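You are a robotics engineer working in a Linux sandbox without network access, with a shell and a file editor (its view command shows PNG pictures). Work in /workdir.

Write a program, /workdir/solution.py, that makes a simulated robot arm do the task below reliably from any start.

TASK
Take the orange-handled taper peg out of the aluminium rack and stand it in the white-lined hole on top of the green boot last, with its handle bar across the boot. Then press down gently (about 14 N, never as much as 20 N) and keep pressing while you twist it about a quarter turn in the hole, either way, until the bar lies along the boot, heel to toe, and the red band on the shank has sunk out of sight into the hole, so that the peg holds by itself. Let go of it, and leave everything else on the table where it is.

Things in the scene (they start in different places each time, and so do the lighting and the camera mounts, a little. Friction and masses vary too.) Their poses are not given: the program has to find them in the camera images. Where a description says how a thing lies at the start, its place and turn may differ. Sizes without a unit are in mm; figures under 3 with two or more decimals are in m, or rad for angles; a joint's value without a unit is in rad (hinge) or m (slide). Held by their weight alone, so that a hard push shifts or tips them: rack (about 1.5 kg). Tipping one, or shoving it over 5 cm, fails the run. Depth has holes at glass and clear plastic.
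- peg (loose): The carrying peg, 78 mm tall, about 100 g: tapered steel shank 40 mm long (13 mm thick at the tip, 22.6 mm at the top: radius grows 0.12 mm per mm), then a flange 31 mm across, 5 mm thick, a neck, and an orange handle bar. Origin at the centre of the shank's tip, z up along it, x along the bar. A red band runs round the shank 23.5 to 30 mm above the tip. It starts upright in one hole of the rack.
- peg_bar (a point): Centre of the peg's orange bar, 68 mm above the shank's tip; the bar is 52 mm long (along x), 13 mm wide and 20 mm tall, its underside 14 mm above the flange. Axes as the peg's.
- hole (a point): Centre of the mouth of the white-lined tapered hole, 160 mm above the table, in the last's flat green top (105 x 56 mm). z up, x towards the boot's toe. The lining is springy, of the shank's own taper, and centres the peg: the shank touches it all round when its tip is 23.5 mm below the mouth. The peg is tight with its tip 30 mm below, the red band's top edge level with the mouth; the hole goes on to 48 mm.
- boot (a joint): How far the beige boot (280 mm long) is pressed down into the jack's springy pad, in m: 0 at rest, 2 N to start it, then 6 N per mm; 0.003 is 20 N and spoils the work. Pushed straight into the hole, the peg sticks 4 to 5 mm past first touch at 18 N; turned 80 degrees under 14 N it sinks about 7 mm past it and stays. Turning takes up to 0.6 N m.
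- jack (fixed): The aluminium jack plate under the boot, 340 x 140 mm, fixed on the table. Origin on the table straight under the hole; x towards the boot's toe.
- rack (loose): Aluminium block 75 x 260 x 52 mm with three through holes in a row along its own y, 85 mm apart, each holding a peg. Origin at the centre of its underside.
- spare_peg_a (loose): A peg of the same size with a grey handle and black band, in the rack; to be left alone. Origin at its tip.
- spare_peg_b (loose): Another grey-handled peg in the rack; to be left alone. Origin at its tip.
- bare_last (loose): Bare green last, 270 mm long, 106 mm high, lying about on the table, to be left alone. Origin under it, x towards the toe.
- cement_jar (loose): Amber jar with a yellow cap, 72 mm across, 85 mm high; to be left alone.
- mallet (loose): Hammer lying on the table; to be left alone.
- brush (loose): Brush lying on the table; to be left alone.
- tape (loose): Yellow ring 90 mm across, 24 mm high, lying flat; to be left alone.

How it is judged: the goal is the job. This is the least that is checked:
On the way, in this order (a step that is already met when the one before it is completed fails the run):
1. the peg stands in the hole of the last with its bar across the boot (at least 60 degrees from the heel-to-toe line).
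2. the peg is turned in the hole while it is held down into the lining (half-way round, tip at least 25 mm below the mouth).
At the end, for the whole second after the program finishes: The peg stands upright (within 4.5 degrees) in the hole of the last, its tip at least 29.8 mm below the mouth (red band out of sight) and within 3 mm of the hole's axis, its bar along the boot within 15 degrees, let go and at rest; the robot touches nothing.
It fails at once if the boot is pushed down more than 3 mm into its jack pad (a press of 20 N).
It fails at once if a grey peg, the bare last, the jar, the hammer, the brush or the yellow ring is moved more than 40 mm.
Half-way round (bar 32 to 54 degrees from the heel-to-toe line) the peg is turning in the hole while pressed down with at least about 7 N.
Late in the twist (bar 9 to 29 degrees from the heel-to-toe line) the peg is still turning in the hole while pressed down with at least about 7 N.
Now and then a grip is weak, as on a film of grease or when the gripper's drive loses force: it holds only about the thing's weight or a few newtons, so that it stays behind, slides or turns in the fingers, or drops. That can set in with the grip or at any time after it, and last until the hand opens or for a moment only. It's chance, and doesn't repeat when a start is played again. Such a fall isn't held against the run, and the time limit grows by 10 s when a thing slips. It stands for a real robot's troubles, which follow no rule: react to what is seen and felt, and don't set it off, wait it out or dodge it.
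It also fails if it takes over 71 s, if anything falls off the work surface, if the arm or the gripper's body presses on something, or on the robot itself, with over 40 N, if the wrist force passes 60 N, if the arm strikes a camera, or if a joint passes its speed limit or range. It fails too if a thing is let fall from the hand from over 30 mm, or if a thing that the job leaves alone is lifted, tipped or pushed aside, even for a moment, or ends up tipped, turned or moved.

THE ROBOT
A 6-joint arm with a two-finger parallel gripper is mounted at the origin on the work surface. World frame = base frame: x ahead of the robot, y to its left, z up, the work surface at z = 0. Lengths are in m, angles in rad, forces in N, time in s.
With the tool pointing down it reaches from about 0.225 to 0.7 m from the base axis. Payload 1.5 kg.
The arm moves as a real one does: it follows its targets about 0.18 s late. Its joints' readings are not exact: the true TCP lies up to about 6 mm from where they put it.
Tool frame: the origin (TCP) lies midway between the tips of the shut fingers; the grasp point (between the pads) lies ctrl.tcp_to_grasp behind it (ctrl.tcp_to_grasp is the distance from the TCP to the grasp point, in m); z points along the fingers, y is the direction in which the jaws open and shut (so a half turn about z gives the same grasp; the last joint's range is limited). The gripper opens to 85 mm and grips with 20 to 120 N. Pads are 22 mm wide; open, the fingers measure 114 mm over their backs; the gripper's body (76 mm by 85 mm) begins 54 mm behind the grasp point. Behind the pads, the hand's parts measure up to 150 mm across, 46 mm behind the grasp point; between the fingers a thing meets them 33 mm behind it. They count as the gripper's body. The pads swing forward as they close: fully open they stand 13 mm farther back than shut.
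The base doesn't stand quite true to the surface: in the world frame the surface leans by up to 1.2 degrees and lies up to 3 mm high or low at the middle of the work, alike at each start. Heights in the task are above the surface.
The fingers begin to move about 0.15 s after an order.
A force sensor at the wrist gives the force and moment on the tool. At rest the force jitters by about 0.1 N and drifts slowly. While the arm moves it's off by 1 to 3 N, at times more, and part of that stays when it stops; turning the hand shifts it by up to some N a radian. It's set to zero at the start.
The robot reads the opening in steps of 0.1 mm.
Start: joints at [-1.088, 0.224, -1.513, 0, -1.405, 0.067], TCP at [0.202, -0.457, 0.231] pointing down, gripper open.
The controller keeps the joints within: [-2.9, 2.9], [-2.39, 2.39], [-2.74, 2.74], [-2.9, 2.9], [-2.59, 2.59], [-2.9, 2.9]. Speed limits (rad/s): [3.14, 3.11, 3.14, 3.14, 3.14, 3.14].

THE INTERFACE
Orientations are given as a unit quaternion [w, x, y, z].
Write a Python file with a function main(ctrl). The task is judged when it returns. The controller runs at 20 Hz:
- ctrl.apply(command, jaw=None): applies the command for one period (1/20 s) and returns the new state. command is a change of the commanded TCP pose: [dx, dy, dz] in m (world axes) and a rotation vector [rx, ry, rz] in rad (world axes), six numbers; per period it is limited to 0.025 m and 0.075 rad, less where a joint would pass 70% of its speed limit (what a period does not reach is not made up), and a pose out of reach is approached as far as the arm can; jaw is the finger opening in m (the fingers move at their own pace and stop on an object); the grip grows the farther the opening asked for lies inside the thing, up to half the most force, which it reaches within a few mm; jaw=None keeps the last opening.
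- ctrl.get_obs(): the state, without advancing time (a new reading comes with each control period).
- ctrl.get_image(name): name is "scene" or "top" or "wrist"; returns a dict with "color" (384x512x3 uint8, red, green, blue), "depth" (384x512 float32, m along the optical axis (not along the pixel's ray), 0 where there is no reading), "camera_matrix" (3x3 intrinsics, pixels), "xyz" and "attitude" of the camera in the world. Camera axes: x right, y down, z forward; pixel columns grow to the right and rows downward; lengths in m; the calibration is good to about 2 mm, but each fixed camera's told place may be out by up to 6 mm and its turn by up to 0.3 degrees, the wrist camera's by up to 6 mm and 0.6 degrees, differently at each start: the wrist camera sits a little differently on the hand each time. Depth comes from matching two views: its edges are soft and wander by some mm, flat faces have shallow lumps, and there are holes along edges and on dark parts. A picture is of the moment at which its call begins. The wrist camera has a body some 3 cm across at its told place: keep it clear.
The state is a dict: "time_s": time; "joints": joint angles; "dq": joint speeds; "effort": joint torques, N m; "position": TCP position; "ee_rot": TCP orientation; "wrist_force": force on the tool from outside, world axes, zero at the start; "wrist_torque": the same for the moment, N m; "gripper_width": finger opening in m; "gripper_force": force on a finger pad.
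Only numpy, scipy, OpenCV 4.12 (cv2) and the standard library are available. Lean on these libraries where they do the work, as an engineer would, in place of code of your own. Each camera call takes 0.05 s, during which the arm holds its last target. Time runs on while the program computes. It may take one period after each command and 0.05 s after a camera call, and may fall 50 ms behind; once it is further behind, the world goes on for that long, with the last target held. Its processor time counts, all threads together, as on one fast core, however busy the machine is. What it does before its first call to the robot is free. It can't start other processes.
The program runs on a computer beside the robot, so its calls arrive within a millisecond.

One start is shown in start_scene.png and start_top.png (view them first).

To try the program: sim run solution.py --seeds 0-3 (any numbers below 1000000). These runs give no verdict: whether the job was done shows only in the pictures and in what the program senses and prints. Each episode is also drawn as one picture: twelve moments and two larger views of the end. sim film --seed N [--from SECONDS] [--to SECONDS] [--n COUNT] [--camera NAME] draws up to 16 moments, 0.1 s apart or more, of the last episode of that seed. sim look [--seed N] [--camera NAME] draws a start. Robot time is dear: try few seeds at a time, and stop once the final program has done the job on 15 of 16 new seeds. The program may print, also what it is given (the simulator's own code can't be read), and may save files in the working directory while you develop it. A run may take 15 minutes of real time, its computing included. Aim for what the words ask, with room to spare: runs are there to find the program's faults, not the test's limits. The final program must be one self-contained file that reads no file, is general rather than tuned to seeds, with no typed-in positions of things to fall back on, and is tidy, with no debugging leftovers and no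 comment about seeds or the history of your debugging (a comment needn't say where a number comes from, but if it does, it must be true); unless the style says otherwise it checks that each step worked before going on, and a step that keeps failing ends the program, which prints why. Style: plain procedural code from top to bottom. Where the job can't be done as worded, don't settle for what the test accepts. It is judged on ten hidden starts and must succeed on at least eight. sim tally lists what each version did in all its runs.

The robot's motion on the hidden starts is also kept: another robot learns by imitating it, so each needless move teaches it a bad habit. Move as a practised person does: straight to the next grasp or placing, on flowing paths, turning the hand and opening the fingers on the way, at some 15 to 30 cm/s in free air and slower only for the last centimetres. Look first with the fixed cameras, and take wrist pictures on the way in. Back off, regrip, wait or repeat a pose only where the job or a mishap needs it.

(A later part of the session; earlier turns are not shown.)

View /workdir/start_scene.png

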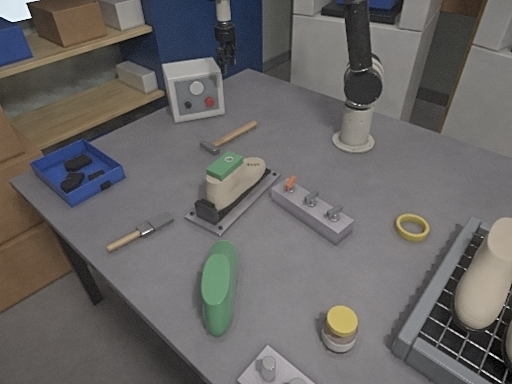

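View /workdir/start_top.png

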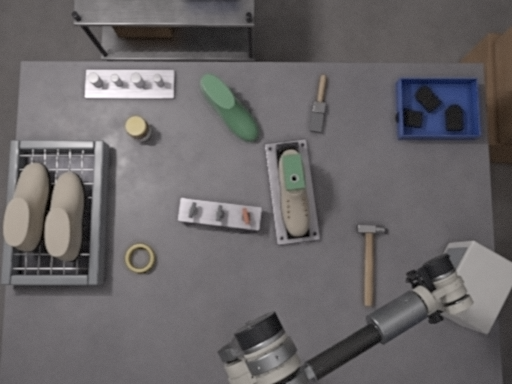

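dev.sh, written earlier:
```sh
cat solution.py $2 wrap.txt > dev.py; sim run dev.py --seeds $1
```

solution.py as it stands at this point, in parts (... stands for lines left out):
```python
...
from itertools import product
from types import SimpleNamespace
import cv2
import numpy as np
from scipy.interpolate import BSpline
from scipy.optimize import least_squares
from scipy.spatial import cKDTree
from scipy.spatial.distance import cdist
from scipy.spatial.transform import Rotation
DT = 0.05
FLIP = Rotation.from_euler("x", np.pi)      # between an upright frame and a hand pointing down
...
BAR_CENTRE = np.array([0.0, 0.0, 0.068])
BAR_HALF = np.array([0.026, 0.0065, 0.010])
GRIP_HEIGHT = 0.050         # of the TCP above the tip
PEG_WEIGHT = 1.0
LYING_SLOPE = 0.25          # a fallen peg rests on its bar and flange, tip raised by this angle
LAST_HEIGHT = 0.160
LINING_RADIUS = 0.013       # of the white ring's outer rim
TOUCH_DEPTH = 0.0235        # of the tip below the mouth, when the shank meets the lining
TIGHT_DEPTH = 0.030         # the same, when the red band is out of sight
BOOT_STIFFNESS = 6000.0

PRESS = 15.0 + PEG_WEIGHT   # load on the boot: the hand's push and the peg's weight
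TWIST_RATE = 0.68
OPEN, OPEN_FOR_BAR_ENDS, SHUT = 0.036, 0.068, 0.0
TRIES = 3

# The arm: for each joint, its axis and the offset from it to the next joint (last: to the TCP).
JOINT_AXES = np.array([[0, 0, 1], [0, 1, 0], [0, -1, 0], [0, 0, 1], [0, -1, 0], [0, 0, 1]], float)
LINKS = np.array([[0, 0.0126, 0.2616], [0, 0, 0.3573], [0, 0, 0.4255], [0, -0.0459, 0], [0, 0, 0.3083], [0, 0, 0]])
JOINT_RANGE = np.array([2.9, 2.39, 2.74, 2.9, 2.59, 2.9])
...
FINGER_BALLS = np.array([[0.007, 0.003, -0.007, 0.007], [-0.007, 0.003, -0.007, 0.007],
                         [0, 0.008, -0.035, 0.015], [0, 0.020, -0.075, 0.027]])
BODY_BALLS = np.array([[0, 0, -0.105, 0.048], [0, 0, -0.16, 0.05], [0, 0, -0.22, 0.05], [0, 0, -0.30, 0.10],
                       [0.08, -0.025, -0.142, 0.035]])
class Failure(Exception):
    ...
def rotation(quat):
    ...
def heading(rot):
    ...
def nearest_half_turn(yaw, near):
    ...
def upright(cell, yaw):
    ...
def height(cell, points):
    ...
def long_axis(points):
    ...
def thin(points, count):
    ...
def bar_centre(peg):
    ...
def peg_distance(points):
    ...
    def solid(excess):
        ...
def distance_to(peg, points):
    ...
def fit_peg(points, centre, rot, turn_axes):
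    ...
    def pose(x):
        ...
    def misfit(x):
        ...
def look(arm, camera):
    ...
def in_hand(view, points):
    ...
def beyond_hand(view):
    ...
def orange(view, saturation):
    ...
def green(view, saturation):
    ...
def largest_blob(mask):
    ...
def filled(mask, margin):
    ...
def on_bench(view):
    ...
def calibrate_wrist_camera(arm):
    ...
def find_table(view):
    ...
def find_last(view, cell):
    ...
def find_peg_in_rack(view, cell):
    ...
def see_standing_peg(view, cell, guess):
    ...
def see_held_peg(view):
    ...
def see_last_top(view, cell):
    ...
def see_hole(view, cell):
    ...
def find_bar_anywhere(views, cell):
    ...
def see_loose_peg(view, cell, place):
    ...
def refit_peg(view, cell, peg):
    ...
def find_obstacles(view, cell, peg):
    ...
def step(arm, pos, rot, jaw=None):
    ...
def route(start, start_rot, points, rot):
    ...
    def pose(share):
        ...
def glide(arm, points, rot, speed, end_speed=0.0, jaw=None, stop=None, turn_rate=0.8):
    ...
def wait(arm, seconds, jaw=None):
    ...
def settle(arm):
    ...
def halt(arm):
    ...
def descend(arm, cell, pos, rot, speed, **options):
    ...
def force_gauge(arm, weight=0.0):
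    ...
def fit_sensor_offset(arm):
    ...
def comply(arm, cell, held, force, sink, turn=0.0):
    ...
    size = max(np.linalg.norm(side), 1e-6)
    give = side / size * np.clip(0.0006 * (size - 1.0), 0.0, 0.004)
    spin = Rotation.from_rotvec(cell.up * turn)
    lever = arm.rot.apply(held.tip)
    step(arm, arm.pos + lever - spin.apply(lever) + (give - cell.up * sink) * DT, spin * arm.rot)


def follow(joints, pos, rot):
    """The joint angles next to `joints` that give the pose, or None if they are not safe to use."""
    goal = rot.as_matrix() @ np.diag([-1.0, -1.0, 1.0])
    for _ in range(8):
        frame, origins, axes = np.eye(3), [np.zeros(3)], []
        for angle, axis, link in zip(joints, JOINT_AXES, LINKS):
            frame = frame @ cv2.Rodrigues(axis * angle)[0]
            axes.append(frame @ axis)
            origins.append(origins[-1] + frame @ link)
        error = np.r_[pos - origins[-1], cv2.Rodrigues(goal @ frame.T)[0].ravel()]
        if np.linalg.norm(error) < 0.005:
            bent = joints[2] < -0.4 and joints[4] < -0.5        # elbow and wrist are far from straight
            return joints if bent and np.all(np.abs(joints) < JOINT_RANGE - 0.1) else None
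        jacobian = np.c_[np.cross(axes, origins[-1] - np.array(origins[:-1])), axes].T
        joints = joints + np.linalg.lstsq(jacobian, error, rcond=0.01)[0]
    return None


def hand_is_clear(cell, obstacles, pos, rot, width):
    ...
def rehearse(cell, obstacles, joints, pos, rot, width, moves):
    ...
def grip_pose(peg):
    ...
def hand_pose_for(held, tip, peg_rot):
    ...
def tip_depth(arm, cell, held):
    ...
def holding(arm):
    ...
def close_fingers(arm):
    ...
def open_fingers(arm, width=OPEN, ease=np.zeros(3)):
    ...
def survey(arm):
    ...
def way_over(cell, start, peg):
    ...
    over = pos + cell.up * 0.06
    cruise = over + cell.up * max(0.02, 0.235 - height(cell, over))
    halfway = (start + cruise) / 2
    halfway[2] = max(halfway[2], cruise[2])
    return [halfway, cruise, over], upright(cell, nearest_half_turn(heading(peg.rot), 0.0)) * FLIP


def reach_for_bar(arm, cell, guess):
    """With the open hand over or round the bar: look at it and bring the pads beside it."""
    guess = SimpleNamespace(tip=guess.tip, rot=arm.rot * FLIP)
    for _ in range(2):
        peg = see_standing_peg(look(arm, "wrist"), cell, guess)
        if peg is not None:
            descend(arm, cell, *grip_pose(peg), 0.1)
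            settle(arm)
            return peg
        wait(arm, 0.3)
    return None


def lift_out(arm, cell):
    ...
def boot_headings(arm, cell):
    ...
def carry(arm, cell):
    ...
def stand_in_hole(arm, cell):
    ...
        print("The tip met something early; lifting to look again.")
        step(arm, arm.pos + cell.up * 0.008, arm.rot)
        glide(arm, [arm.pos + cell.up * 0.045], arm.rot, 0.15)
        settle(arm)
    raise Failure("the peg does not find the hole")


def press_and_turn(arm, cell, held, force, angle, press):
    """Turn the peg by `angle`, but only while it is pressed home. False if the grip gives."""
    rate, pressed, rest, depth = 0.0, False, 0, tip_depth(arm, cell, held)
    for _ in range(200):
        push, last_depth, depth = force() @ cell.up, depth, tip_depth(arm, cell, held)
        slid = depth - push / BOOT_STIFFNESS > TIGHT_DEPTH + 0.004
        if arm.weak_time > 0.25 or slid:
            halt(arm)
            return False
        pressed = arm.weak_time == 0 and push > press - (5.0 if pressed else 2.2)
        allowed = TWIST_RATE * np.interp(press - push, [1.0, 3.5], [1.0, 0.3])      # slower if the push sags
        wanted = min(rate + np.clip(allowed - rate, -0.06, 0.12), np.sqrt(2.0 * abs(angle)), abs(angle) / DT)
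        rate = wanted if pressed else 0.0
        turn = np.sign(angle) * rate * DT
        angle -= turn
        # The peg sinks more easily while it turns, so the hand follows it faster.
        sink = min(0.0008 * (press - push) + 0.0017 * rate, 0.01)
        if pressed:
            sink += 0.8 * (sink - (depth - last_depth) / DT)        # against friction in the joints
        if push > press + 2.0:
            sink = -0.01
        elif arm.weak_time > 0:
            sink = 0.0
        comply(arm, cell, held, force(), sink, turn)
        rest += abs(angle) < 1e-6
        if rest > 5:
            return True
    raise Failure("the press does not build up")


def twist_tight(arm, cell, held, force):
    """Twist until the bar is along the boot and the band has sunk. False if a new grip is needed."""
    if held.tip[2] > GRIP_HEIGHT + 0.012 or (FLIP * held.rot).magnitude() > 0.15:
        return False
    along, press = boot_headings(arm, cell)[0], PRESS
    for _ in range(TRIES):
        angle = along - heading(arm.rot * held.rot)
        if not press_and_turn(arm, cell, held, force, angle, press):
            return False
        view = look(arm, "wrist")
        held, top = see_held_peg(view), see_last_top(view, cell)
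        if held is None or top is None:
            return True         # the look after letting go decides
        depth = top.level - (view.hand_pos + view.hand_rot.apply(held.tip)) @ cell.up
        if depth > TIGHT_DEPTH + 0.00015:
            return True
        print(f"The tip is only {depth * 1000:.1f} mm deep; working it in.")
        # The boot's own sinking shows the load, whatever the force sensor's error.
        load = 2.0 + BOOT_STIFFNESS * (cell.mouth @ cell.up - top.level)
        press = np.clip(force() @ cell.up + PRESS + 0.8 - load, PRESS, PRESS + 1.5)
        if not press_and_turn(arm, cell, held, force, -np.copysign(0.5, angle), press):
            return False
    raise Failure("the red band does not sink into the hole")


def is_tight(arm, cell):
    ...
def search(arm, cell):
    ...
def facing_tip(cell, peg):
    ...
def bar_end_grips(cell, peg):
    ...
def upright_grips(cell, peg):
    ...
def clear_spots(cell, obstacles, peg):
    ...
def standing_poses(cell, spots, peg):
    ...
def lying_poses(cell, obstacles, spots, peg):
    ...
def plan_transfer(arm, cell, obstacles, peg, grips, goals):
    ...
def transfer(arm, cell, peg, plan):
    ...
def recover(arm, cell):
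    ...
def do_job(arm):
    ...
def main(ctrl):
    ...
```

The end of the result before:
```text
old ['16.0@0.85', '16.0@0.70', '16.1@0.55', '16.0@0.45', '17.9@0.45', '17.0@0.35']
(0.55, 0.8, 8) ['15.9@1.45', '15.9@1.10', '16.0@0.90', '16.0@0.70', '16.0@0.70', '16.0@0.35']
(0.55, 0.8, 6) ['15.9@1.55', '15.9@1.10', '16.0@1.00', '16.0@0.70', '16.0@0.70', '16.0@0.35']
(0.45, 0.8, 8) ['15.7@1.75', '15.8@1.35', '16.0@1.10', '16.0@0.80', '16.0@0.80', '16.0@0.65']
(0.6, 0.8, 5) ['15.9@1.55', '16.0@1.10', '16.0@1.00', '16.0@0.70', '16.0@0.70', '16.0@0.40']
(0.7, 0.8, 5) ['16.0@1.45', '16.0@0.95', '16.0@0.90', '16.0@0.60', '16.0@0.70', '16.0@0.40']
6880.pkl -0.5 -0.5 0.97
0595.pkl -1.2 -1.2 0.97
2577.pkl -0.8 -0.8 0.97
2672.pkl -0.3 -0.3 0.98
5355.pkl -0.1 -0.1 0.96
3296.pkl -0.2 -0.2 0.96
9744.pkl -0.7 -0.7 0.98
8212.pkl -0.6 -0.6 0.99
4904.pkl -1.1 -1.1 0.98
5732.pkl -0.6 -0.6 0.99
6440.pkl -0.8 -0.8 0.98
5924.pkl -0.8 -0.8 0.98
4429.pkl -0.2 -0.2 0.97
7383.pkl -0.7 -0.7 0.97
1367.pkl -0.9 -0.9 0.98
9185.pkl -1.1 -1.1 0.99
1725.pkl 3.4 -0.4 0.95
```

```bash
cd /workdir; python3 - <<'E'
s=open('traced.py').read()
def rep(a,b):
    global s
    assert s.count(a)==1,(s.count(a),a)
    s=s.replace(a,b)
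i=s.index("        # The peg sinks more easily");j=s.index("        comply(arm, cell, held, force(), sink, turn)")
s=s[:i]+'''        if push > MOST_PRESS:
            sink = -0.015
        elif arm.weak_time > 0:
            sink = 0.0
        elif push < 3.0:
            sink = 0.008
        else:
            sink = min(0.0007 * (press - push) + 0.0017 * rate, 0.005)      # the peg sinks as it turns
            sink += 0.8 * (sink - (depth - last_depth) / DT)                # against lag and joint friction
'''+s[j:]
rep("np.interp(press - push, [1.0, 3.5], [1.0, 0.3])      # slower if the push sags","np.interp(abs(press - push), [1.0, 3.5], [1.0, 0.3])     # slower if the push is off")
i=s.index("        # The boot's own sinking");j=s.index("        if not press_and_turn(arm, cell, held, force, -np")
s=s[:i]+"        press = PRESS + 0.5\n"+s[j:]
rep("TWIST_RATE = 0.68","MOST_PRESS = 17.8           # above this load the hand backs off at once\nTWIST_RATE = 0.68")
open('traced.py','w').write(s)
open('solution.py','w').write(''.join(l for l in s.splitlines(True) if 'TRACE(' not in l))
E
awk 'length>120{print FILENAME": "FNR}' solution.py
sed -i "s/^MODE='long'/MODE='blip'/; s/jaw=.0135/jaw=.0146/" weak.txt; bash dev.sh 105 weak.txt| grep -v drawn;  bash dev.sh 14 weak.txt| grep -v drawn; bash dev.sh 106 | grep -v drawn
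```

```text
seed 105: ran (15.5 s)
  peaks (forces smoothed over 0.04 s; joint_speed as a share of its limit): {'wrist_N': 15.58, 'joint_speed': 0.25}
  printed:
    hole [ 0.4193 -0.2189  0.0128] 1.0
    weak blip
       push 0.1 0.7 1.5 2.8 5.3 7.4 9.3 11.3 12.7 14.1 14.8 15.0 15.3 15.0 15.3 15.1 15.3 15.8 15.7 16.0 15.7 16.2 7.6 8.1 10.5 12.7 13.9 14.7 15.7 15.8 16.3 16.1 16.4 16.1 15.9 MAX 16.5
    held depth 0.03041173367129746 boot 0.0023693520715803995 [0.0023 0.     0.0491]
    Tip 30.2 mm below the mouth, bar 3 degrees off the boot's line.
    Done.
    d/r_228871977.pkl
1 run
seed 14: ran (16.45 s)
  peaks (forces smoothed over 0.04 s; joint_speed as a share of its limit): {'wrist_N': 15.22, 'joint_speed': 0.33}
  printed:
    hole [ 0.6711 -0.2286  0.0129] 1.0
    weak blip
       push -0.1 0.0 0.2 1.6 3.9 6.0 7.9 9.4 10.6 12.0 12.9 13.6 14.1 14.5 14.0 14.9 14.9 14.3 14.9 14.8 14.8 15.2 6.8 7.5 11.5 14.1 14.7 16.2 15.3 15.7 16.1 16.0 16.3 16.2 15.9 15.9 15.8 MAX 16.4
    held depth 0.030600405997108976 boot 0.002512026995974276 [0.0014 0.     0.0492]
    Tip 30.6 mm below the mouth, bar 2 degrees off the boot's line.
    Done.
    d/r_228917367.pkl
1 run
seed 106: ran (18.0 s)
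  peaks (forces smoothed over 0.04 s; joint_speed as a share of its limit): {'wrist_N': 16.69, 'joint_speed': 0.26}
  printed:
    hole [ 0.5562 -0.3462  0.0129] 1.0
       push 0.7 1.0 2.5 4.3 6.5 8.7 11.0 13.3 14.7 15.4 15.4 15.9 15.4 14.8 15.1 15.7 15.6 15.6 16.1 16.6 16.2 16.1 16.1 15.3 16.1 16.1 16.5 16.3 MAX 16.6
    held depth 0.030064652061892308 boot 0.002146911484794456 [0.0006 0.     0.0511]
    The tip is only 30.1 mm deep; working it in.
       push 16.4 16.5 16.2 17.1 17.1 14.9 14.2 15.1 15.9 15.9 16.4 17.3 16.8 17.1 16.0 16.3 16.5 17.0 MAX 18.0
    held depth 0.030988616827582957 boot 0.002311766447919028 [0.0006 0.     0.0511]
    Tip 31.0 mm below the mouth, bar 1 degrees off the boot's line.
    Done.
    d/r_228967452.pkl
1 run
```

```bash
cd /workdir; python3 - <<'E'
import re
s=open('traced.py').read()
def rep(a,b,n=1):
    global s
    assert s.count(a)==n,(s.count(a),a)
    s=s.replace(a,b)
rep("        press = PRESS + 0.5\n","")
rep("along, press = boot_headings(arm, cell)[0], PRESS","along = boot_headings(arm, cell)[0]")
rep("-np.copysign(0.5, angle), press)","-np.copysign(0.35, angle))")
rep("force, angle, press)","force, angle)",2)
rep("push > press - (","push > PRESS - (")
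rep("(press - push)","(PRESS - push)",2)
rep("def follow(","# ---------------------------------------------------------------- trying a move before making it\n\ndef follow(")
open('traced.py','w').write(s)
open('solution.py','w').write(''.join(l for l in s.splitlines(True) if 'TRACE(' not in l))
E
sed -n '/^def press_and_turn/,/^def is_tight/p' solution.py; sim run solution.py --seeds 200-205 | grep -v "drawn\|printed"
```

```text
def press_and_turn(arm, cell, held, force, angle):
    """Turn the peg by `angle`, but only while it is pressed home. False if the grip gives."""
    rate, pressed, rest, depth = 0.0, False, 0, tip_depth(arm, cell, held)
    for _ in range(200):
        push, last_depth, depth = force() @ cell.up, depth, tip_depth(arm, cell, held)
        slid = depth - push / BOOT_STIFFNESS > TIGHT_DEPTH + 0.004
        if arm.weak_time > 0.25 or slid:
            halt(arm)
            return False
        pressed = arm.weak_time == 0 and push > PRESS - (5.0 if pressed else 2.2)
        allowed = TWIST_RATE * np.interp(abs(PRESS - push), [1.0, 3.5], [1.0, 0.3])     # slower if the push is off
        wanted = min(rate + np.clip(allowed - rate, -0.06, 0.12), np.sqrt(2.0 * abs(angle)), abs(angle) / DT)
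        rate = wanted if pressed else 0.0
        turn = np.sign(angle) * rate * DT
        angle -= turn
        if push > MOST_PRESS:
            sink = -0.015
        elif arm.weak_time > 0:
            sink = 0.0
        elif push < 3.0:
            sink = 0.008
        else:
            sink = min(0.0007 * (PRESS - push) + 0.0017 * rate, 0.005)      # the peg sinks as it turns
            sink += 0.8 * (sink - (depth - last_depth) / DT)                # against lag and joint friction
        comply(arm, cell, held, force(), sink, turn)
        rest += abs(angle) < 1e-6
        if rest > 5:
            return True
    raise Failure("the press does not build up")


def twist_tight(arm, cell, held, force):
    """Twist until the bar is along the boot and the band has sunk. False if a new grip is needed."""
    if held.tip[2] > GRIP_HEIGHT + 0.012 or (FLIP * held.rot).magnitude() > 0.15:
        return False
    along = boot_headings(arm, cell)[0]
    for _ in range(TRIES):
        angle = along - heading(arm.rot * held.rot)
        if not press_and_turn(arm, cell, held, force, angle):
            return False
        view = look(arm, "wrist")
        held, top = see_held_peg(view), see_last_top(view, cell)
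        if held is None or top is None:
            return True         # the look after letting go decides
        depth = top.level - (view.hand_pos + view.hand_rot.apply(held.tip)) @ cell.up
        if depth > TIGHT_DEPTH + 0.00015:
            return True
        print(f"The tip is only {depth * 1000:.1f} mm deep; working it in.")
        if not press_and_turn(arm, cell, held, force, -np.copysign(0.35, angle)):
            return False
    raise Failure("the red band does not sink into the hole")


def is_tight(arm, cell):
seed 200: ran (15.35 s)
  peaks (forces smoothed over 0.04 s; joint_speed as a share of its limit): {'wrist_N': 15.15, 'joint_speed': 0.28}
    Tip 30.5 mm below the mouth, bar 1 degrees off the boot's line.
    Done.
seed 201: ran (14.6 s)
  peaks (forces smoothed over 0.04 s; joint_speed as a share of its limit): {'wrist_N': 14.88, 'joint_speed': 0.43}
    Tip 30.5 mm below the mouth, bar 1 degrees off the boot's line.
    Done.
seed 202: ran (17.7 s)
  peaks (forces smoothed over 0.04 s; joint_speed as a share of its limit): {'wrist_N': 16.03, 'joint_speed': 0.45}
    The tip is only 30.0 mm deep; working it in.
    Tip 30.9 mm below the mouth, bar 1 degrees off the boot's line.
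    Done.
seed 203: ran (14.65 s)
  peaks (forces smoothed over 0.04 s; joint_speed as a share of its limit): {'wrist_N': 15.37, 'joint_speed': 0.27}
    Tip 30.2 mm below the mouth, bar 2 degrees off the boot's line.
    Done.
seed 204: ran (16.15 s)
  peaks (forces smoothed over 0.04 s; joint_speed as a share of its limit): {'wrist_N': 14.99, 'joint_speed': 0.27}
    Tip 30.6 mm below the mouth, bar 0 degrees off the boot's line.
    Done.
seed 205: ran (15.75 s)
  peaks (forces smoothed over 0.04 s; joint_speed as a share of its limit): {'wrist_N': 16.14, 'joint_speed': 0.24}
    Tip 30.4 mm below the mouth, bar 1 degrees off the boot's line.
    Done.
6 run
```

```bash
cd /workdir && sim run solution.py --seeds 206-210 | grep -v "drawn\|printed"
```

```text
seed 206: ran (17.9 s)
  peaks (forces smoothed over 0.04 s; joint_speed as a share of its limit): {'wrist_N': 16.42, 'joint_speed': 0.5}
    The tip is only 30.0 mm deep; working it in.
    Tip 30.8 mm below the mouth, bar 1 degrees off the boot's line.
    Done.
seed 207: ran (19.55 s)
  peaks (forces smoothed over 0.04 s; joint_speed as a share of its limit): {'wrist_N': 15.43, 'joint_speed': 0.25}
    The peg is not tight yet; taking hold again.
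    The peg is not tight yet; taking hold again.
    Tip 30.5 mm below the mouth, bar 1 degrees off the boot's line.
    Done.
seed 208: ran (15.1 s)
  peaks (forces smoothed over 0.04 s; joint_speed as a share of its limit): {'wrist_N': 15.65, 'joint_speed': 0.53}
    Tip 30.4 mm below the mouth, bar 0 degrees off the boot's line.
    Done.
seed 209: ran (17.25 s)
  peaks (forces smoothed over 0.04 s; joint_speed as a share of its limit): {'wrist_N': 16.11, 'joint_speed': 0.53}
    The tip is only 30.0 mm deep; working it in.
    Tip 30.9 mm below the mouth, bar 1 degrees off the boot's line.
    Done.
seed 210: ran (15.85 s)
  peaks (forces smoothed over 0.04 s; joint_speed as a share of its limit): {'wrist_N': 14.84, 'joint_speed': 0.48}
    Tip 30.3 mm below the mouth, bar 1 degrees off the boot's line.
    Done.
5 run
```

```bash
cd /workdir && sim run solution.py --seeds 211-215; ls -t | head
```

```bash
cd /workdir && grep -n "not tight yet" -B70 -A40 solution.py | sed -n 1,170p
```

```text
seed 211: ran (15.05 s)
  peaks (forces smoothed over 0.04 s; joint_speed as a share of its limit): {'wrist_N': 15.38, 'joint_speed': 0.24}
  printed:
    Tip 30.2 mm below the mouth, bar 2 degrees off the boot's line.
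    Done.
seed 212: ran (19.65 s, 0.05 s of it while the program computed)
  peaks (forces smoothed over 0.04 s; joint_speed as a share of its limit): {'wrist_N': 17.51, 'joint_speed': 0.48}
  printed:
    The tip is only 30.0 mm deep; working it in.
    Tip 30.5 mm below the mouth, bar 3 degrees off the boot's line.
    Done.
seed 213: ran (14.95 s)
  peaks (forces smoothed over 0.04 s; joint_speed as a share of its limit): {'wrist_N': 15.75, 'joint_speed': 0.38}
  printed:
    Tip 30.5 mm below the mouth, bar 1 degrees off the boot's line.
    Done.
seed 214: ran (17.4 s)
  peaks (forces smoothed over 0.04 s; joint_speed as a share of its limit): {'wrist_N': 15.83, 'joint_speed': 0.26}
  printed:
    The grip is weak; taking hold again.
    Tip 30.3 mm below the mouth, bar 1 degrees off the boot's line.
    Done.
seed 215: ran (15.55 s)
  peaks (forces smoothed over 0.04 s; joint_speed as a share of its limit): {'wrist_N': 16.15, 'joint_speed': 0.39}
  printed:
    Tip 30.5 mm below the mouth, bar 0 degrees off the boot's line.
    Done.
seed 211 drawn, picture: /workdir/pics/film_77_211.png
seed 212 drawn, picture: /workdir/pics/film_77_212.png
seed 213 drawn, picture: /workdir/pics/film_77_213.png
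seed 214 drawn, picture: /workdir/pics/film_77_214.png
seed 215 drawn, picture: /workdir/pics/film_77_215.png
5 run
pics
solution.py
traced.py
d
dev.py
weak.txt
v.py
m.py
a.png
b.png
```

```text
859-    halt(arm)
860-    open_fingers(arm, plan.width)
861-    wait(arm, 0.1)
862-    glide(arm, *away, 0.1, 0.05)
863-    for move in onward:
864-        glide(arm, *move, 0.2, 0.05, turn_rate=0.6)
865-    return True
866-
867-
868-def recover(arm, cell):
869-    """After losing the peg: get it standing again, with the open hand over it. Gives its pose."""
870-    print("The peg is lost; looking for it.")
871-    wait(arm, 0.7, OPEN)
872-    for _ in range(TRIES + 1):
873-        peg, view = search(arm, cell)
874-        if peg.rot.apply([0.0, 0.0, 1.0]) @ cell.up > 0.9:
875-            glide(arm, *way_over(cell, arm.pos, peg), 0.2, 0.05)
876-            return peg
877-        obstacles = find_obstacles(view, cell, peg)
878-        spots = clear_spots(cell, obstacles, peg)
879-        plan = plan_transfer(arm, cell, obstacles, peg, bar_end_grips(cell, peg), standing_poses(cell, spots, peg))
880-        if plan is not None:
881-            print("Standing it up.")
882-            if transfer(arm, cell, peg, plan):
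883-                return plan.goal
884-            continue
885-        plan = plan_transfer(arm, cell, obstacles, peg, upright_grips(cell, peg),
886-                             lying_poses(cell, obstacles, spots, peg))
887-        if plan is None:
888-            raise Failure("the fallen peg lies where the hand cannot get at it")
889-        print("Moving it to where there is room to stand it up.")
890-        transfer(arm, cell, peg, plan)
891-    raise Failure("the fallen peg cannot be stood up")
892-
893-
894-# ---------------------------------------------------------------- top to bottom
895-
896-def do_job(arm):
897-    cell, peg = survey(arm)
898-    glide(arm, *way_over(cell, arm.pos, peg), 0.3, 0.1, OPEN)
899-    for attempt in range(2 * TRIES):
900-        guess, peg = peg, reach_for_bar(arm, cell, peg)
901-        if peg is None:
902-            peg = recover(arm, cell)
903-            continue
904-        if attempt == 0:
905-            cell.mouth += np.clip(peg.tip - guess.tip, -0.01, 0.01)     # the survey is out alike at peg and hole
906-        in_hole = np.linalg.norm(peg.tip - (cell.mouth - cell.up * TOUCH_DEPTH)) < 0.02
907-        if in_hole:
908-            wait(arm, 0.3)      # the gauge is zeroed on readings without contact
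909-            force = force_gauge(arm, PEG_WEIGHT)
910-            held = SimpleNamespace(tip=np.array([0.0, 0.0, GRIP_HEIGHT]), rot=FLIP)
911-        if not close_fingers(arm) or not (in_hole or lift_out(arm, cell)):
912-            print("The grip is weak; taking hold again.")
913-            open_fingers(arm)
914-            continue
915-
916-        if not in_hole:
917-            stood = carry(arm, cell) and stand_in_hole(arm, cell)
918-            if not stood:
919-                peg = recover(arm, cell)
920-                continue
921-            held, force = stood
922-
923-        twisted = twist_tight(arm, cell, held, force)
924-        strain = (arm.obs["position"] - arm.pos + force() / BOOT_STIFFNESS) @ cell.up
925-        open_fingers(arm, ease=cell.up * max(0.0, strain))
926-        if twisted and is_tight(arm, cell):
927-            glide(arm, [arm.pos + cell.up * 0.07], arm.rot, 0.2)
928-            return
929:        print("The peg is not tight yet; taking hold again.")
930-        peg = SimpleNamespace(tip=cell.mouth - cell.up * TOUCH_DEPTH, rot=arm.rot * FLIP)
931-    raise Failure("the grip keeps failing")
932-
933-
934-def main(ctrl):
935-    obs = ctrl.get_obs()
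936-    arm = SimpleNamespace(ctrl=ctrl, obs=obs, pos=np.array(obs["position"]), rot=rotation(obs["ee_rot"]), speed=0.0,
937-                          camera_shift=np.zeros(3), sensor_offset=np.zeros(3), readings=[], weak_time=0.0)
938-    try:
939-        do_job(arm)
940-        print("Done.")
941-    except Failure as reason:
942-        print(f"Stopped: {reason}.")
```

```bash
cd /workdir && ls pics | grep -E "_20[0-9]|_21[0-9]"; sim tally | tail -15; sim film --seed 207 --from 8 --to 19.5 --n 16
```

View /workdir/pics/film_77_212.png

```text
film_67_200.png
film_67_201.png
film_67_202.png
film_67_203.png
film_67_204.png
film_67_205.png
film_72_206.png
film_72_207.png
film_72_208.png
film_72_209.png
film_72_210.png
film_77_211.png
film_77_212.png
film_77_213.png
film_77_214.png
film_77_215.png
versions 1-9: 23 runs
version 10, dev.py: 3 runs, on seeds 10-12; peak wrist force 6 N, highest fall 174 mm, largest shift of a thing to be left alone 3 mm
version 11, dev.py: 3 runs, on seeds 10-12; peak wrist force 45 N, highest fall 174 mm, largest shift of a thing to be left alone 3 mm
version 12, dev.py: 4 runs, on seeds 10-13; peak wrist force 43 N, highest fall 174 mm, largest shift of a thing to be left alone 9 mm
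version 13, dev.py: 1 runs, on seeds 14; peak wrist force 17 N, highest fall 0 mm, largest shift of a thing to be left alone 3 mm
version 14, dev.py: 2 runs, on seeds 15-16; peak wrist force 17 N, highest fall 0 mm, largest shift of a thing to be left alone 3 mm
version 15, dev.py: 6 runs, on seeds 14-19; peak wrist force 18 N, highest fall 28 mm, largest shift of a thing to be left alone 5 mm
version 16, dev.py: 4 runs, on seeds 17-20; peak wrist force 16 N, highest fall 0 mm, largest shift of a thing to be left alone 3 mm
version 17, solution.py: 10 runs, on seeds 100-109; peak wrist force 20 N, highest fall 0 mm, largest shift of a thing to be left alone 4 mm
version 18, dev.py: 2 runs, on seeds 105-106; peak wrist force 19 N, highest fall 0 mm, largest shift of a thing to be left alone 3 mm
version 19, dev.py: 2 runs, on seeds 14,105; peak wrist force 16 N, highest fall 0 mm, largest shift of a thing to be left alone 3 mm
version 20, dev.py: 1 runs, on seeds 106; peak wrist force 17 N, highest fall 0 mm, largest shift of a thing to be left alone 2 mm
version 21, solution.py as it stands: 16 runs, on seeds 200-215; peak wrist force 18 N, highest fall 0 mm, largest shift of a thing to be left alone 4 mm
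picture: /workdir/pics/part_1_207.png
```

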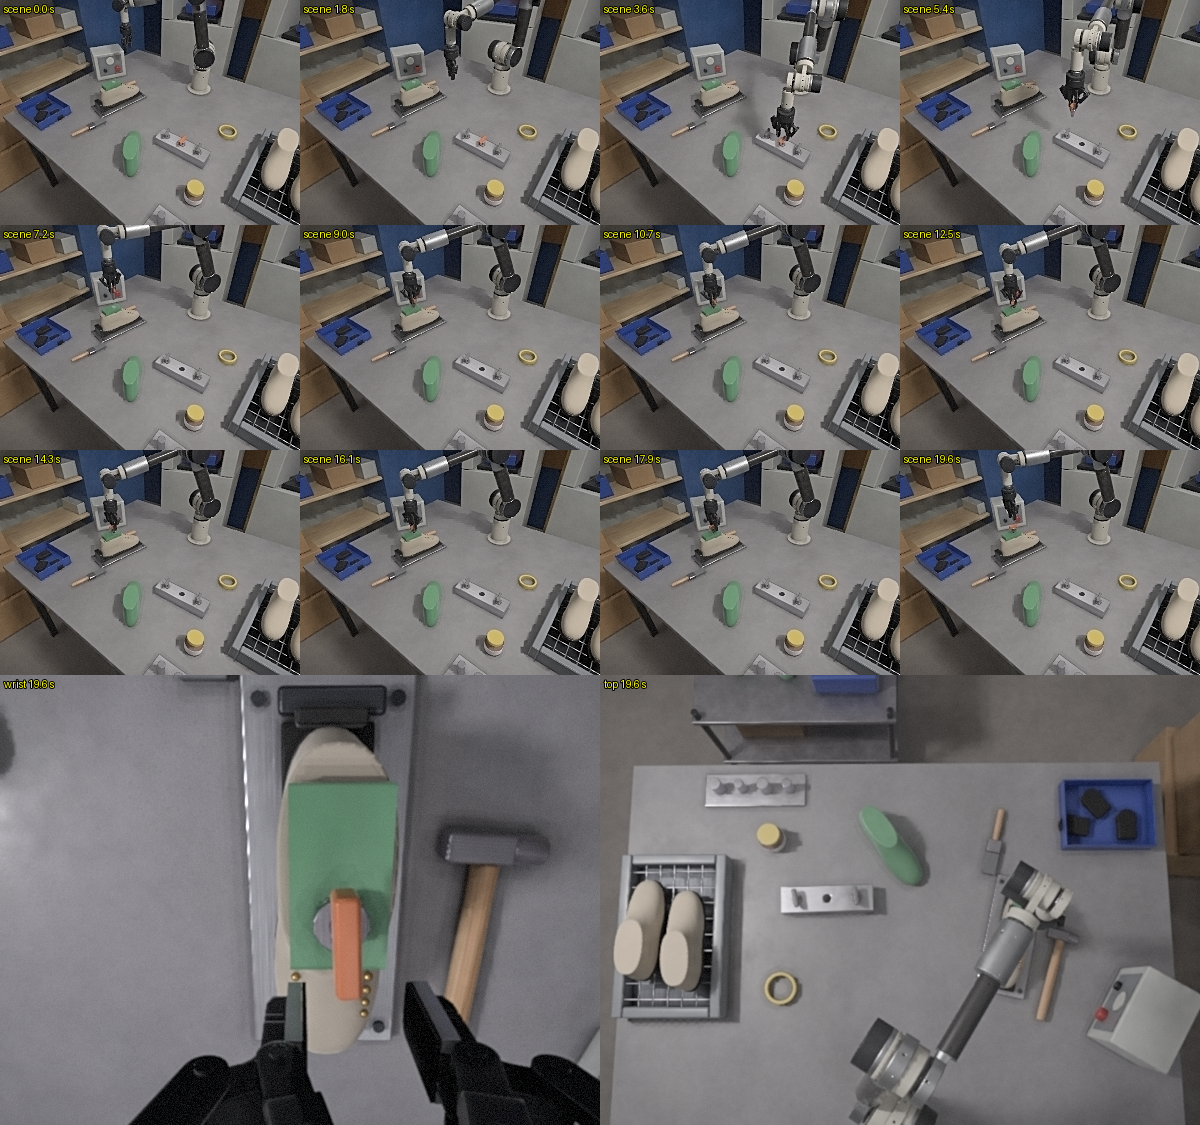

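View /workdir/pics/part_1_207.png

```bash
cd /workdir && sim tally --help 2>&1 | head; sim tally | head -8
cat > idle.py <<'E'
def main(ctrl):
    for _ in range(60):
        ctrl.apply([0,0,0,0,0,0])
E
sim run idle.py --seeds 106 | grep -v drawn; sim tally | tail -2; grep -n "def twist_tight" -A95 solution.py
```

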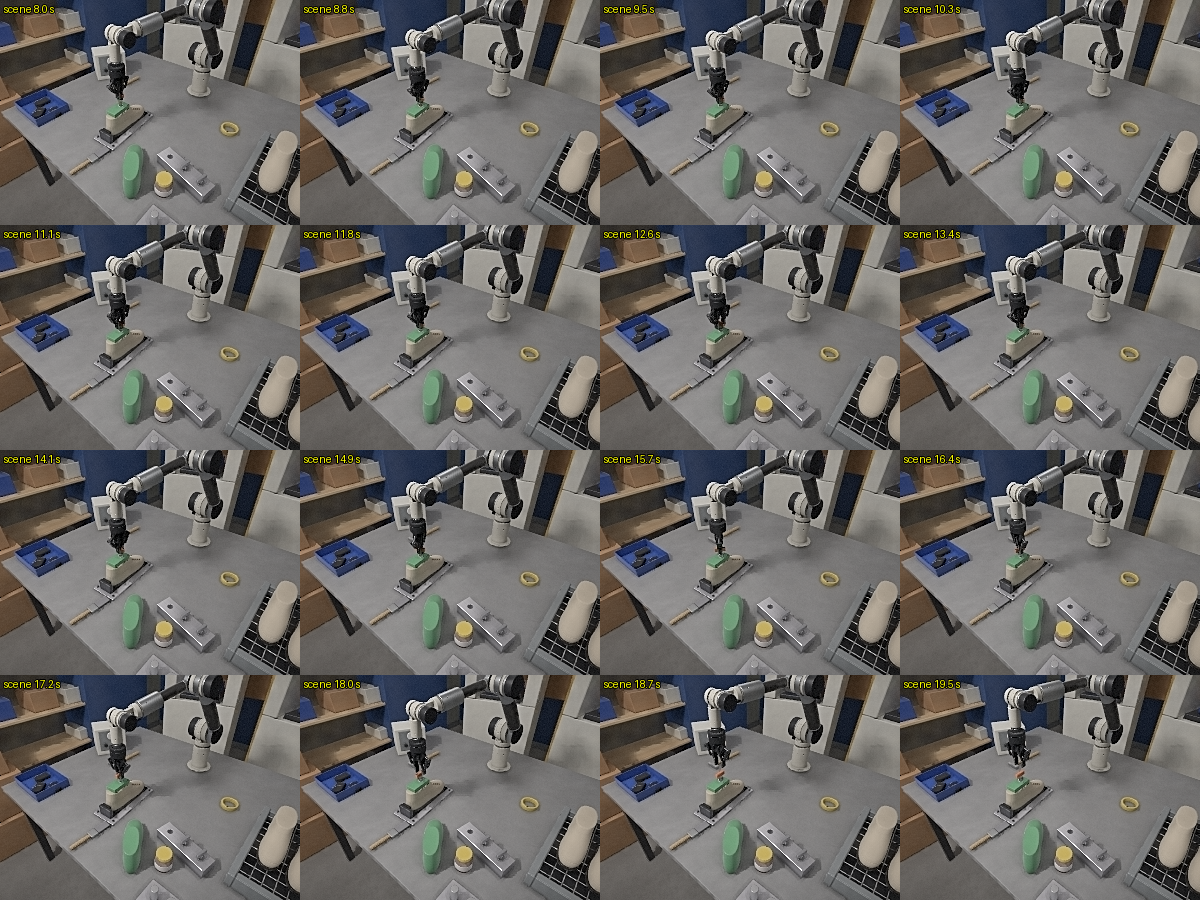

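```text
usage: sim tally [-h] [program]

positional arguments:
  program

options:
  -h, --help  show this help message and exit
versions 1-9: 23 runs
version 10, dev.py: 3 runs, on seeds 10-12; peak wrist force 6 N, highest fall 174 mm, largest shift of a thing to be left alone 3 mm
version 11, dev.py: 3 runs, on seeds 10-12; peak wrist force 45 N, highest fall 174 mm, largest shift of a thing to be left alone 3 mm
version 12, dev.py: 4 runs, on seeds 10-13; peak wrist force 43 N, highest fall 174 mm, largest shift of a thing to be left alone 9 mm
version 13, dev.py: 1 runs, on seeds 14; peak wrist force 17 N, highest fall 0 mm, largest shift of a thing to be left alone 3 mm
version 14, dev.py: 2 runs, on seeds 15-16; peak wrist force 17 N, highest fall 0 mm, largest shift of a thing to be left alone 3 mm
version 15, dev.py: 6 runs, on seeds 14-19; peak wrist force 18 N, highest fall 28 mm, largest shift of a thing to be left alone 5 mm
version 16, dev.py: 4 runs, on seeds 17-20; peak wrist force 16 N, highest fall 0 mm, largest shift of a thing to be left alone 3 mm
seed 106: ran (4.3 s)
  peaks (forces smoothed over 0.04 s; joint_speed as a share of its limit): {'wrist_N': 0.01, 'joint_speed': 0.0}
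1 run
version 21, solution.py as it stands: 16 runs, on seeds 200-215; peak wrist force 18 N, highest fall 0 mm, largest shift of a thing to be left alone 4 mm
version 22, idle.py: 1 runs, on seeds 106; peak wrist force 0 N, highest fall 0 mm, largest shift of a thing to be left alone 0 mm
703:def twist_tight(arm, cell, held, force):
704-    """Twist until the bar is along the boot and the band has sunk. False if a new grip is needed."""
705-    if held.tip[2] > GRIP_HEIGHT + 0.012 or (FLIP * held.rot).magnitude() > 0.15:
706-        return False
707-    along = boot_headings(arm, cell)[0]
708-    for _ in range(TRIES):
709-        angle = along - heading(arm.rot * held.rot)
710-        if not press_and_turn(arm, cell, held, force, angle):
711-            return False
712-        view = look(arm, "wrist")
713-        held, top = see_held_peg(view), see_last_top(view, cell)
714-        if held is None or top is None:
715-            return True         # the look after letting go decides
716-        depth = top.level - (view.hand_pos + view.hand_rot.apply(held.tip)) @ cell.up
717-        if depth > TIGHT_DEPTH + 0.00015:
718-            return True
719-        print(f"The tip is only {depth * 1000:.1f} mm deep; working it in.")
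720-        if not press_and_turn(arm, cell, held, force, -np.copysign(0.35, angle)):
721-            return False
722-    raise Failure("the red band does not sink into the hole")
723-
724-
725-def is_tight(arm, cell):
726-    """Whether the wrist camera sees the peg sunk in the hole with its bar along the boot."""
727-    view = look(arm, "wrist")
728-    guess = SimpleNamespace(tip=cell.mouth - cell.up * TIGHT_DEPTH, rot=upright(cell, cell.boot_yaw))
729-    peg, top = see_standing_peg(view, cell, guess), see_last_top(view, cell)
730-    if peg is None or top is None:
731-        return False
732-    depth = top.level - peg.tip @ cell.up
733-    skew = abs(np.degrees(nearest_half_turn(heading(peg.rot) - cell.boot_yaw, 0.0)))
734-    print(f"Tip {depth * 1000:.1f} mm below the mouth, bar {skew:.0f} degrees off the boot's line.")
735-    return depth > TIGHT_DEPTH and skew < 10
736-
737-
738-# ---------------------------------------------------------------- after a fall
739-
740-def search(arm, cell):
741-    """Find the peg wherever it has come to rest. Gives its pose and the wrist picture of it."""
742-    for _ in range(TRIES):
743-        place = find_bar_anywhere([look(arm, name) for name in ("wrist", "scene", "top")], cell)
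744-        high = arm.pos + cell.up * max(0.0, 0.26 - height(cell, arm.pos))
745-        if place is None:
746-            aside = Rotation.from_euler("z", -np.copysign(0.45, arm.pos[1]))
747-            glide(arm, [high, aside.apply(high)], aside * arm.rot, 0.25)
748-            settle(arm)
749-            continue
750-        over = place + cell.up * max(0.07, 0.19 - height(cell, place))
751-        over[:2] *= np.clip(np.hypot(*over[:2]), 0.3, 0.66) / np.hypot(*over[:2])
752-        rot = upright(cell, np.arctan2(over[1], over[0])) * FLIP
753-        glide(arm, [high, np.r_[over[:2], high[2]], over], rot, 0.25, jaw=OPEN)
754-        settle(arm)
755-        view = look(arm, "wrist")
756-        level = height(cell, view.points[view.valid])
757-        cell.level += np.median(level[np.abs(level) < 0.009])       # the table as this camera sees it
758-        peg = see_loose_peg(view, cell, place)
759-        if peg is not None:
760-            return peg, view
761-    raise Failure("the fallen peg is not to be seen standing or lying on its side")
762-
763-
764-def facing_tip(cell, peg):
765-    """The attitude of a hand pointing down with its x towards a lying peg's tip."""
766-    axis = peg.rot.apply([0.0, 0.0, 1.0])
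767-    return upright(cell, np.arctan2(-axis[1], -axis[0])) * FLIP
768-
769-
770-def bar_end_grips(cell, peg):
771-    """Grips on the ends of a lying peg's bar, the hand leaning back so that it can stand the peg up."""
772-    for lean, half_turn in product((0.8, 0.6), (0.0, np.pi)):
773-        rot = facing_tip(cell, peg) * Rotation.from_euler("y", lean)
774-        lowest_pad_corner = np.array([-0.011, 0.0, -0.0045])
775-        pos = bar_centre(peg) - cell.up * 0.0055 - rot.apply(lowest_pad_corner)
776-        yield pos, rot * Rotation.from_euler("z", half_turn), OPEN_FOR_BAR_ENDS
777-
778-
779-def upright_grips(cell, peg):
780-    """Grips from above on a lying peg's shank or bar ends, which need little room."""
781-    for overlap, lean, half_turn in product((0.011, 0.005), (0.0, -0.3, 0.3), (0.0, np.pi)):
782-        pos = peg.tip + peg.rot.apply([0.0, 0.0, 0.025]) - cell.up * overlap
783-        yield pos, facing_tip(cell, peg) * Rotation.from_euler("YZ", [lean, half_turn]), OPEN
784-    for lean, half_turn in product((0.0, 0.3), (0.0, np.pi)):
785-        rot = facing_tip(cell, peg) * Rotation.from_euler("YZ", [lean, half_turn])
786-        yield bar_centre(peg) - cell.up * 0.006, rot, 2 * BAR_HALF[0] + 0.008
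787-
788-
789-def clear_spots(cell, obstacles, peg):
790-    """A few roomy places on the table within easy reach, those near the peg first."""
791-    spots = np.array([[r * np.cos(a), r * np.sin(a), 0.0]
792-                      for r, a in product(np.arange(0.34, 0.57, 0.055), np.arange(-0.6, 0.95, 0.11))])
793-    spots[:, 2] -= height(cell, spots)
794-    room = obstacles.tree.query(spots[:, :2])[0]
795-    cost = np.linalg.norm(spots - peg.tip, axis=1) + 10 * np.maximum(0.0, 0.11 - room)
796-    return [spots[i] for i in np.argsort(cost)[:6] if room[i] > 0.06]
797-
798-
```

```bash
cd /workdir && cat > idle.py <<'E'
def main(ctrl):
    for _ in range(330):
        ctrl.apply([0,0,0,0,0,0])
E
sim run idle.py --seeds 14 | grep -v drawn; sim tally | tail -1
python3 - <<'E'
s=open('solution.py').read()
s=s.replace("""        if not in_hole:
            stood = carry""","""        wait(arm, 0.5)
        return
        if not in_hole:
            stood = carry""")
open('pick.py','w').write(s)
E
sim run pick.py --seeds 14 | grep -v drawn; sim tally | tail -1; grep -n "def reach_for_bar" -A110 solution.py
```

```text
seed 14: ran (17.8 s)
  peaks (forces smoothed over 0.04 s; joint_speed as a share of its limit): {'wrist_N': 0.02, 'joint_speed': 0.0}
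1 run
version 23, idle.py: 1 runs, on seeds 14; peak wrist force 0 N, highest fall 0 mm, largest shift of a thing to be left alone 0 mm
seed 14: ran (6.45 s)
  peaks (forces smoothed over 0.04 s; joint_speed as a share of its limit): {'wrist_N': 6.02, 'joint_speed': 0.26}
  printed:
    Done.
1 run
version 24, pick.py: 1 runs, on seeds 14; peak wrist force 6 N, highest fall 0 mm, largest shift of a thing to be left alone 3 mm
590:def reach_for_bar(arm, cell, guess):
591-    """With the open hand over or round the bar: look at it and bring the pads beside it."""
592-    guess = SimpleNamespace(tip=guess.tip, rot=arm.rot * FLIP)
593-    for _ in range(2):
594-        peg = see_standing_peg(look(arm, "wrist"), cell, guess)
595-        if peg is not None:
596-            descend(arm, cell, *grip_pose(peg), 0.1)
597-            settle(arm)
598-            return peg
599-        wait(arm, 0.3)
600-    return None
601-
602-
603-def lift_out(arm, cell):
604-    """Lift the peg clear of where it stands. If the grip gives for good, set it back: False."""
605-    seat = arm.pos
606-    if glide(arm, [seat + cell.up * 0.05], arm.rot, 0.2, 0.2, stop=lambda: arm.weak_time > 0.12):
607-        return True
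608-    halt(arm)
609-    settle(arm)
610-    if holding(arm) and arm.weak_time == 0:
611-        return True
612-    low = seat + cell.up * 0.018        # from here it slips back into its hole when let go
613-    if holding(arm) and (arm.pos - low) @ cell.up > 0:
614-        if not glide(arm, [low], arm.rot, 0.04, stop=lambda: not holding(arm)):
615-            halt(arm)
616-    return False
617-
618-
619-def boot_headings(arm, cell):
620-    """Headings of the bar along and across the boot that keep the last joint well inside its range."""
621-    outward = np.arctan2(cell.mouth[1], cell.mouth[0])
622-    along = nearest_half_turn(cell.boot_yaw, outward)
623-    options = [yaw for yaw in (along - np.pi / 2, along + np.pi / 2) if abs(yaw - outward) < 2.6]
624-    return along, min(options, key=lambda yaw: abs(yaw - heading(arm.rot)))
625-
626-
627-def carry(arm, cell):
628-    """Bring the peg over the hole, bar across the boot. False if it is lost on the way."""
629-    rot = upright(cell, boot_headings(arm, cell)[1]) * FLIP
630-    over = cell.mouth + cell.up * (GRIP_HEIGHT + 0.047)
631-    over -= rot.apply([0.006, 0.0, 0.0])        # so that the camera sees the hole past the tip
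632-    rise = (over - arm.pos) @ cell.up
633-    points = [arm.pos + cell.up * rise * 0.4, arm.pos + cell.up * (rise + 0.02), over + cell.up * 0.035, over]
634-    return glide(arm, points, rot, 0.3, 0.05, stop=lambda: not holding(arm))
635-
636-
637-def stand_in_hole(arm, cell):
638-    """Lower the peg into the hole. Gives its pose in the hand and a force gauge, or None if it is lost."""
639-    for _ in range(TRIES):
640-        view = look(arm, "wrist")
641-        held = see_held_peg(view)
642-        if held is None or not see_hole(view, cell):
643-            glide(arm, [arm.pos + cell.up * 0.012 - arm.rot.apply([0.01, 0.0, 0.0])], arm.rot, 0.1)
644-            settle(arm)
645-            if not holding(arm):
646-                return None
647-            continue
648-        across = upright(cell, boot_headings(arm, cell)[1])
649-        descend(arm, cell, *hand_pose_for(held, cell.mouth + cell.up * 0.002, across), 0.06,
650-                end_speed=0.025, stop=lambda: not holding(arm))
651-        if not arm.sensor_offset.any():
652-            fit_sensor_offset(arm)
653-        force = force_gauge(arm)
654-        for _ in range(60):
655-            if not holding(arm) or force() @ cell.up > 3.5:
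656-                break
657-            if tip_depth(arm, cell, held) > TOUCH_DEPTH - 0.006:
658-                return held, force
659-            comply(arm, cell, held, force(), 0.025)
660-        halt(arm)
661-        if not holding(arm):
662-            return None
663-        if tip_depth(arm, cell, held) > 0.008:
664-            return held, force
665-        print("The tip met something early; lifting to look again.")
666-        step(arm, arm.pos + cell.up * 0.008, arm.rot)
667-        glide(arm, [arm.pos + cell.up * 0.045], arm.rot, 0.15)
668-        settle(arm)
669-    raise Failure("the peg does not find the hole")
670-
671-
672-def press_and_turn(arm, cell, held, force, angle):
673-    """Turn the peg by `angle`, but only while it is pressed home. False if the grip gives."""
674-    rate, pressed, rest, depth = 0.0, False, 0, tip_depth(arm, cell, held)
675-    for _ in range(200):
676-        push, last_depth, depth = force() @ cell.up, depth, tip_depth(arm, cell, held)
677-        slid = depth - push / BOOT_STIFFNESS > TIGHT_DEPTH + 0.004
678-        if arm.weak_time > 0.25 or slid:
679-            halt(arm)
680-            return False
681-        pressed = arm.weak_time == 0 and push > PRESS - (5.0 if pressed else 2.2)
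682-        allowed = TWIST_RATE * np.interp(abs(PRESS - push), [1.0, 3.5], [1.0, 0.3])     # slower if the push is off
683-        wanted = min(rate + np.clip(allowed - rate, -0.06, 0.12), np.sqrt(2.0 * abs(angle)), abs(angle) / DT)
684-        rate = wanted if pressed else 0.0
685-        turn = np.sign(angle) * rate * DT
686-        angle -= turn
687-        if push > MOST_PRESS:
688-            sink = -0.015
689-        elif arm.weak_time > 0:
690-            sink = 0.0
691-        elif push < 3.0:
692-            sink = 0.008
693-        else:
694-            sink = min(0.0007 * (PRESS - push) + 0.0017 * rate, 0.005)      # the peg sinks as it turns
695-            sink += 0.8 * (sink - (depth - last_depth) / DT)                # against lag and joint friction
696-        comply(arm, cell, held, force(), sink, turn)
697-        rest += abs(angle) < 1e-6
698-        if rest > 5:
699-            return True
700-    raise Failure("the press does not build up")
```

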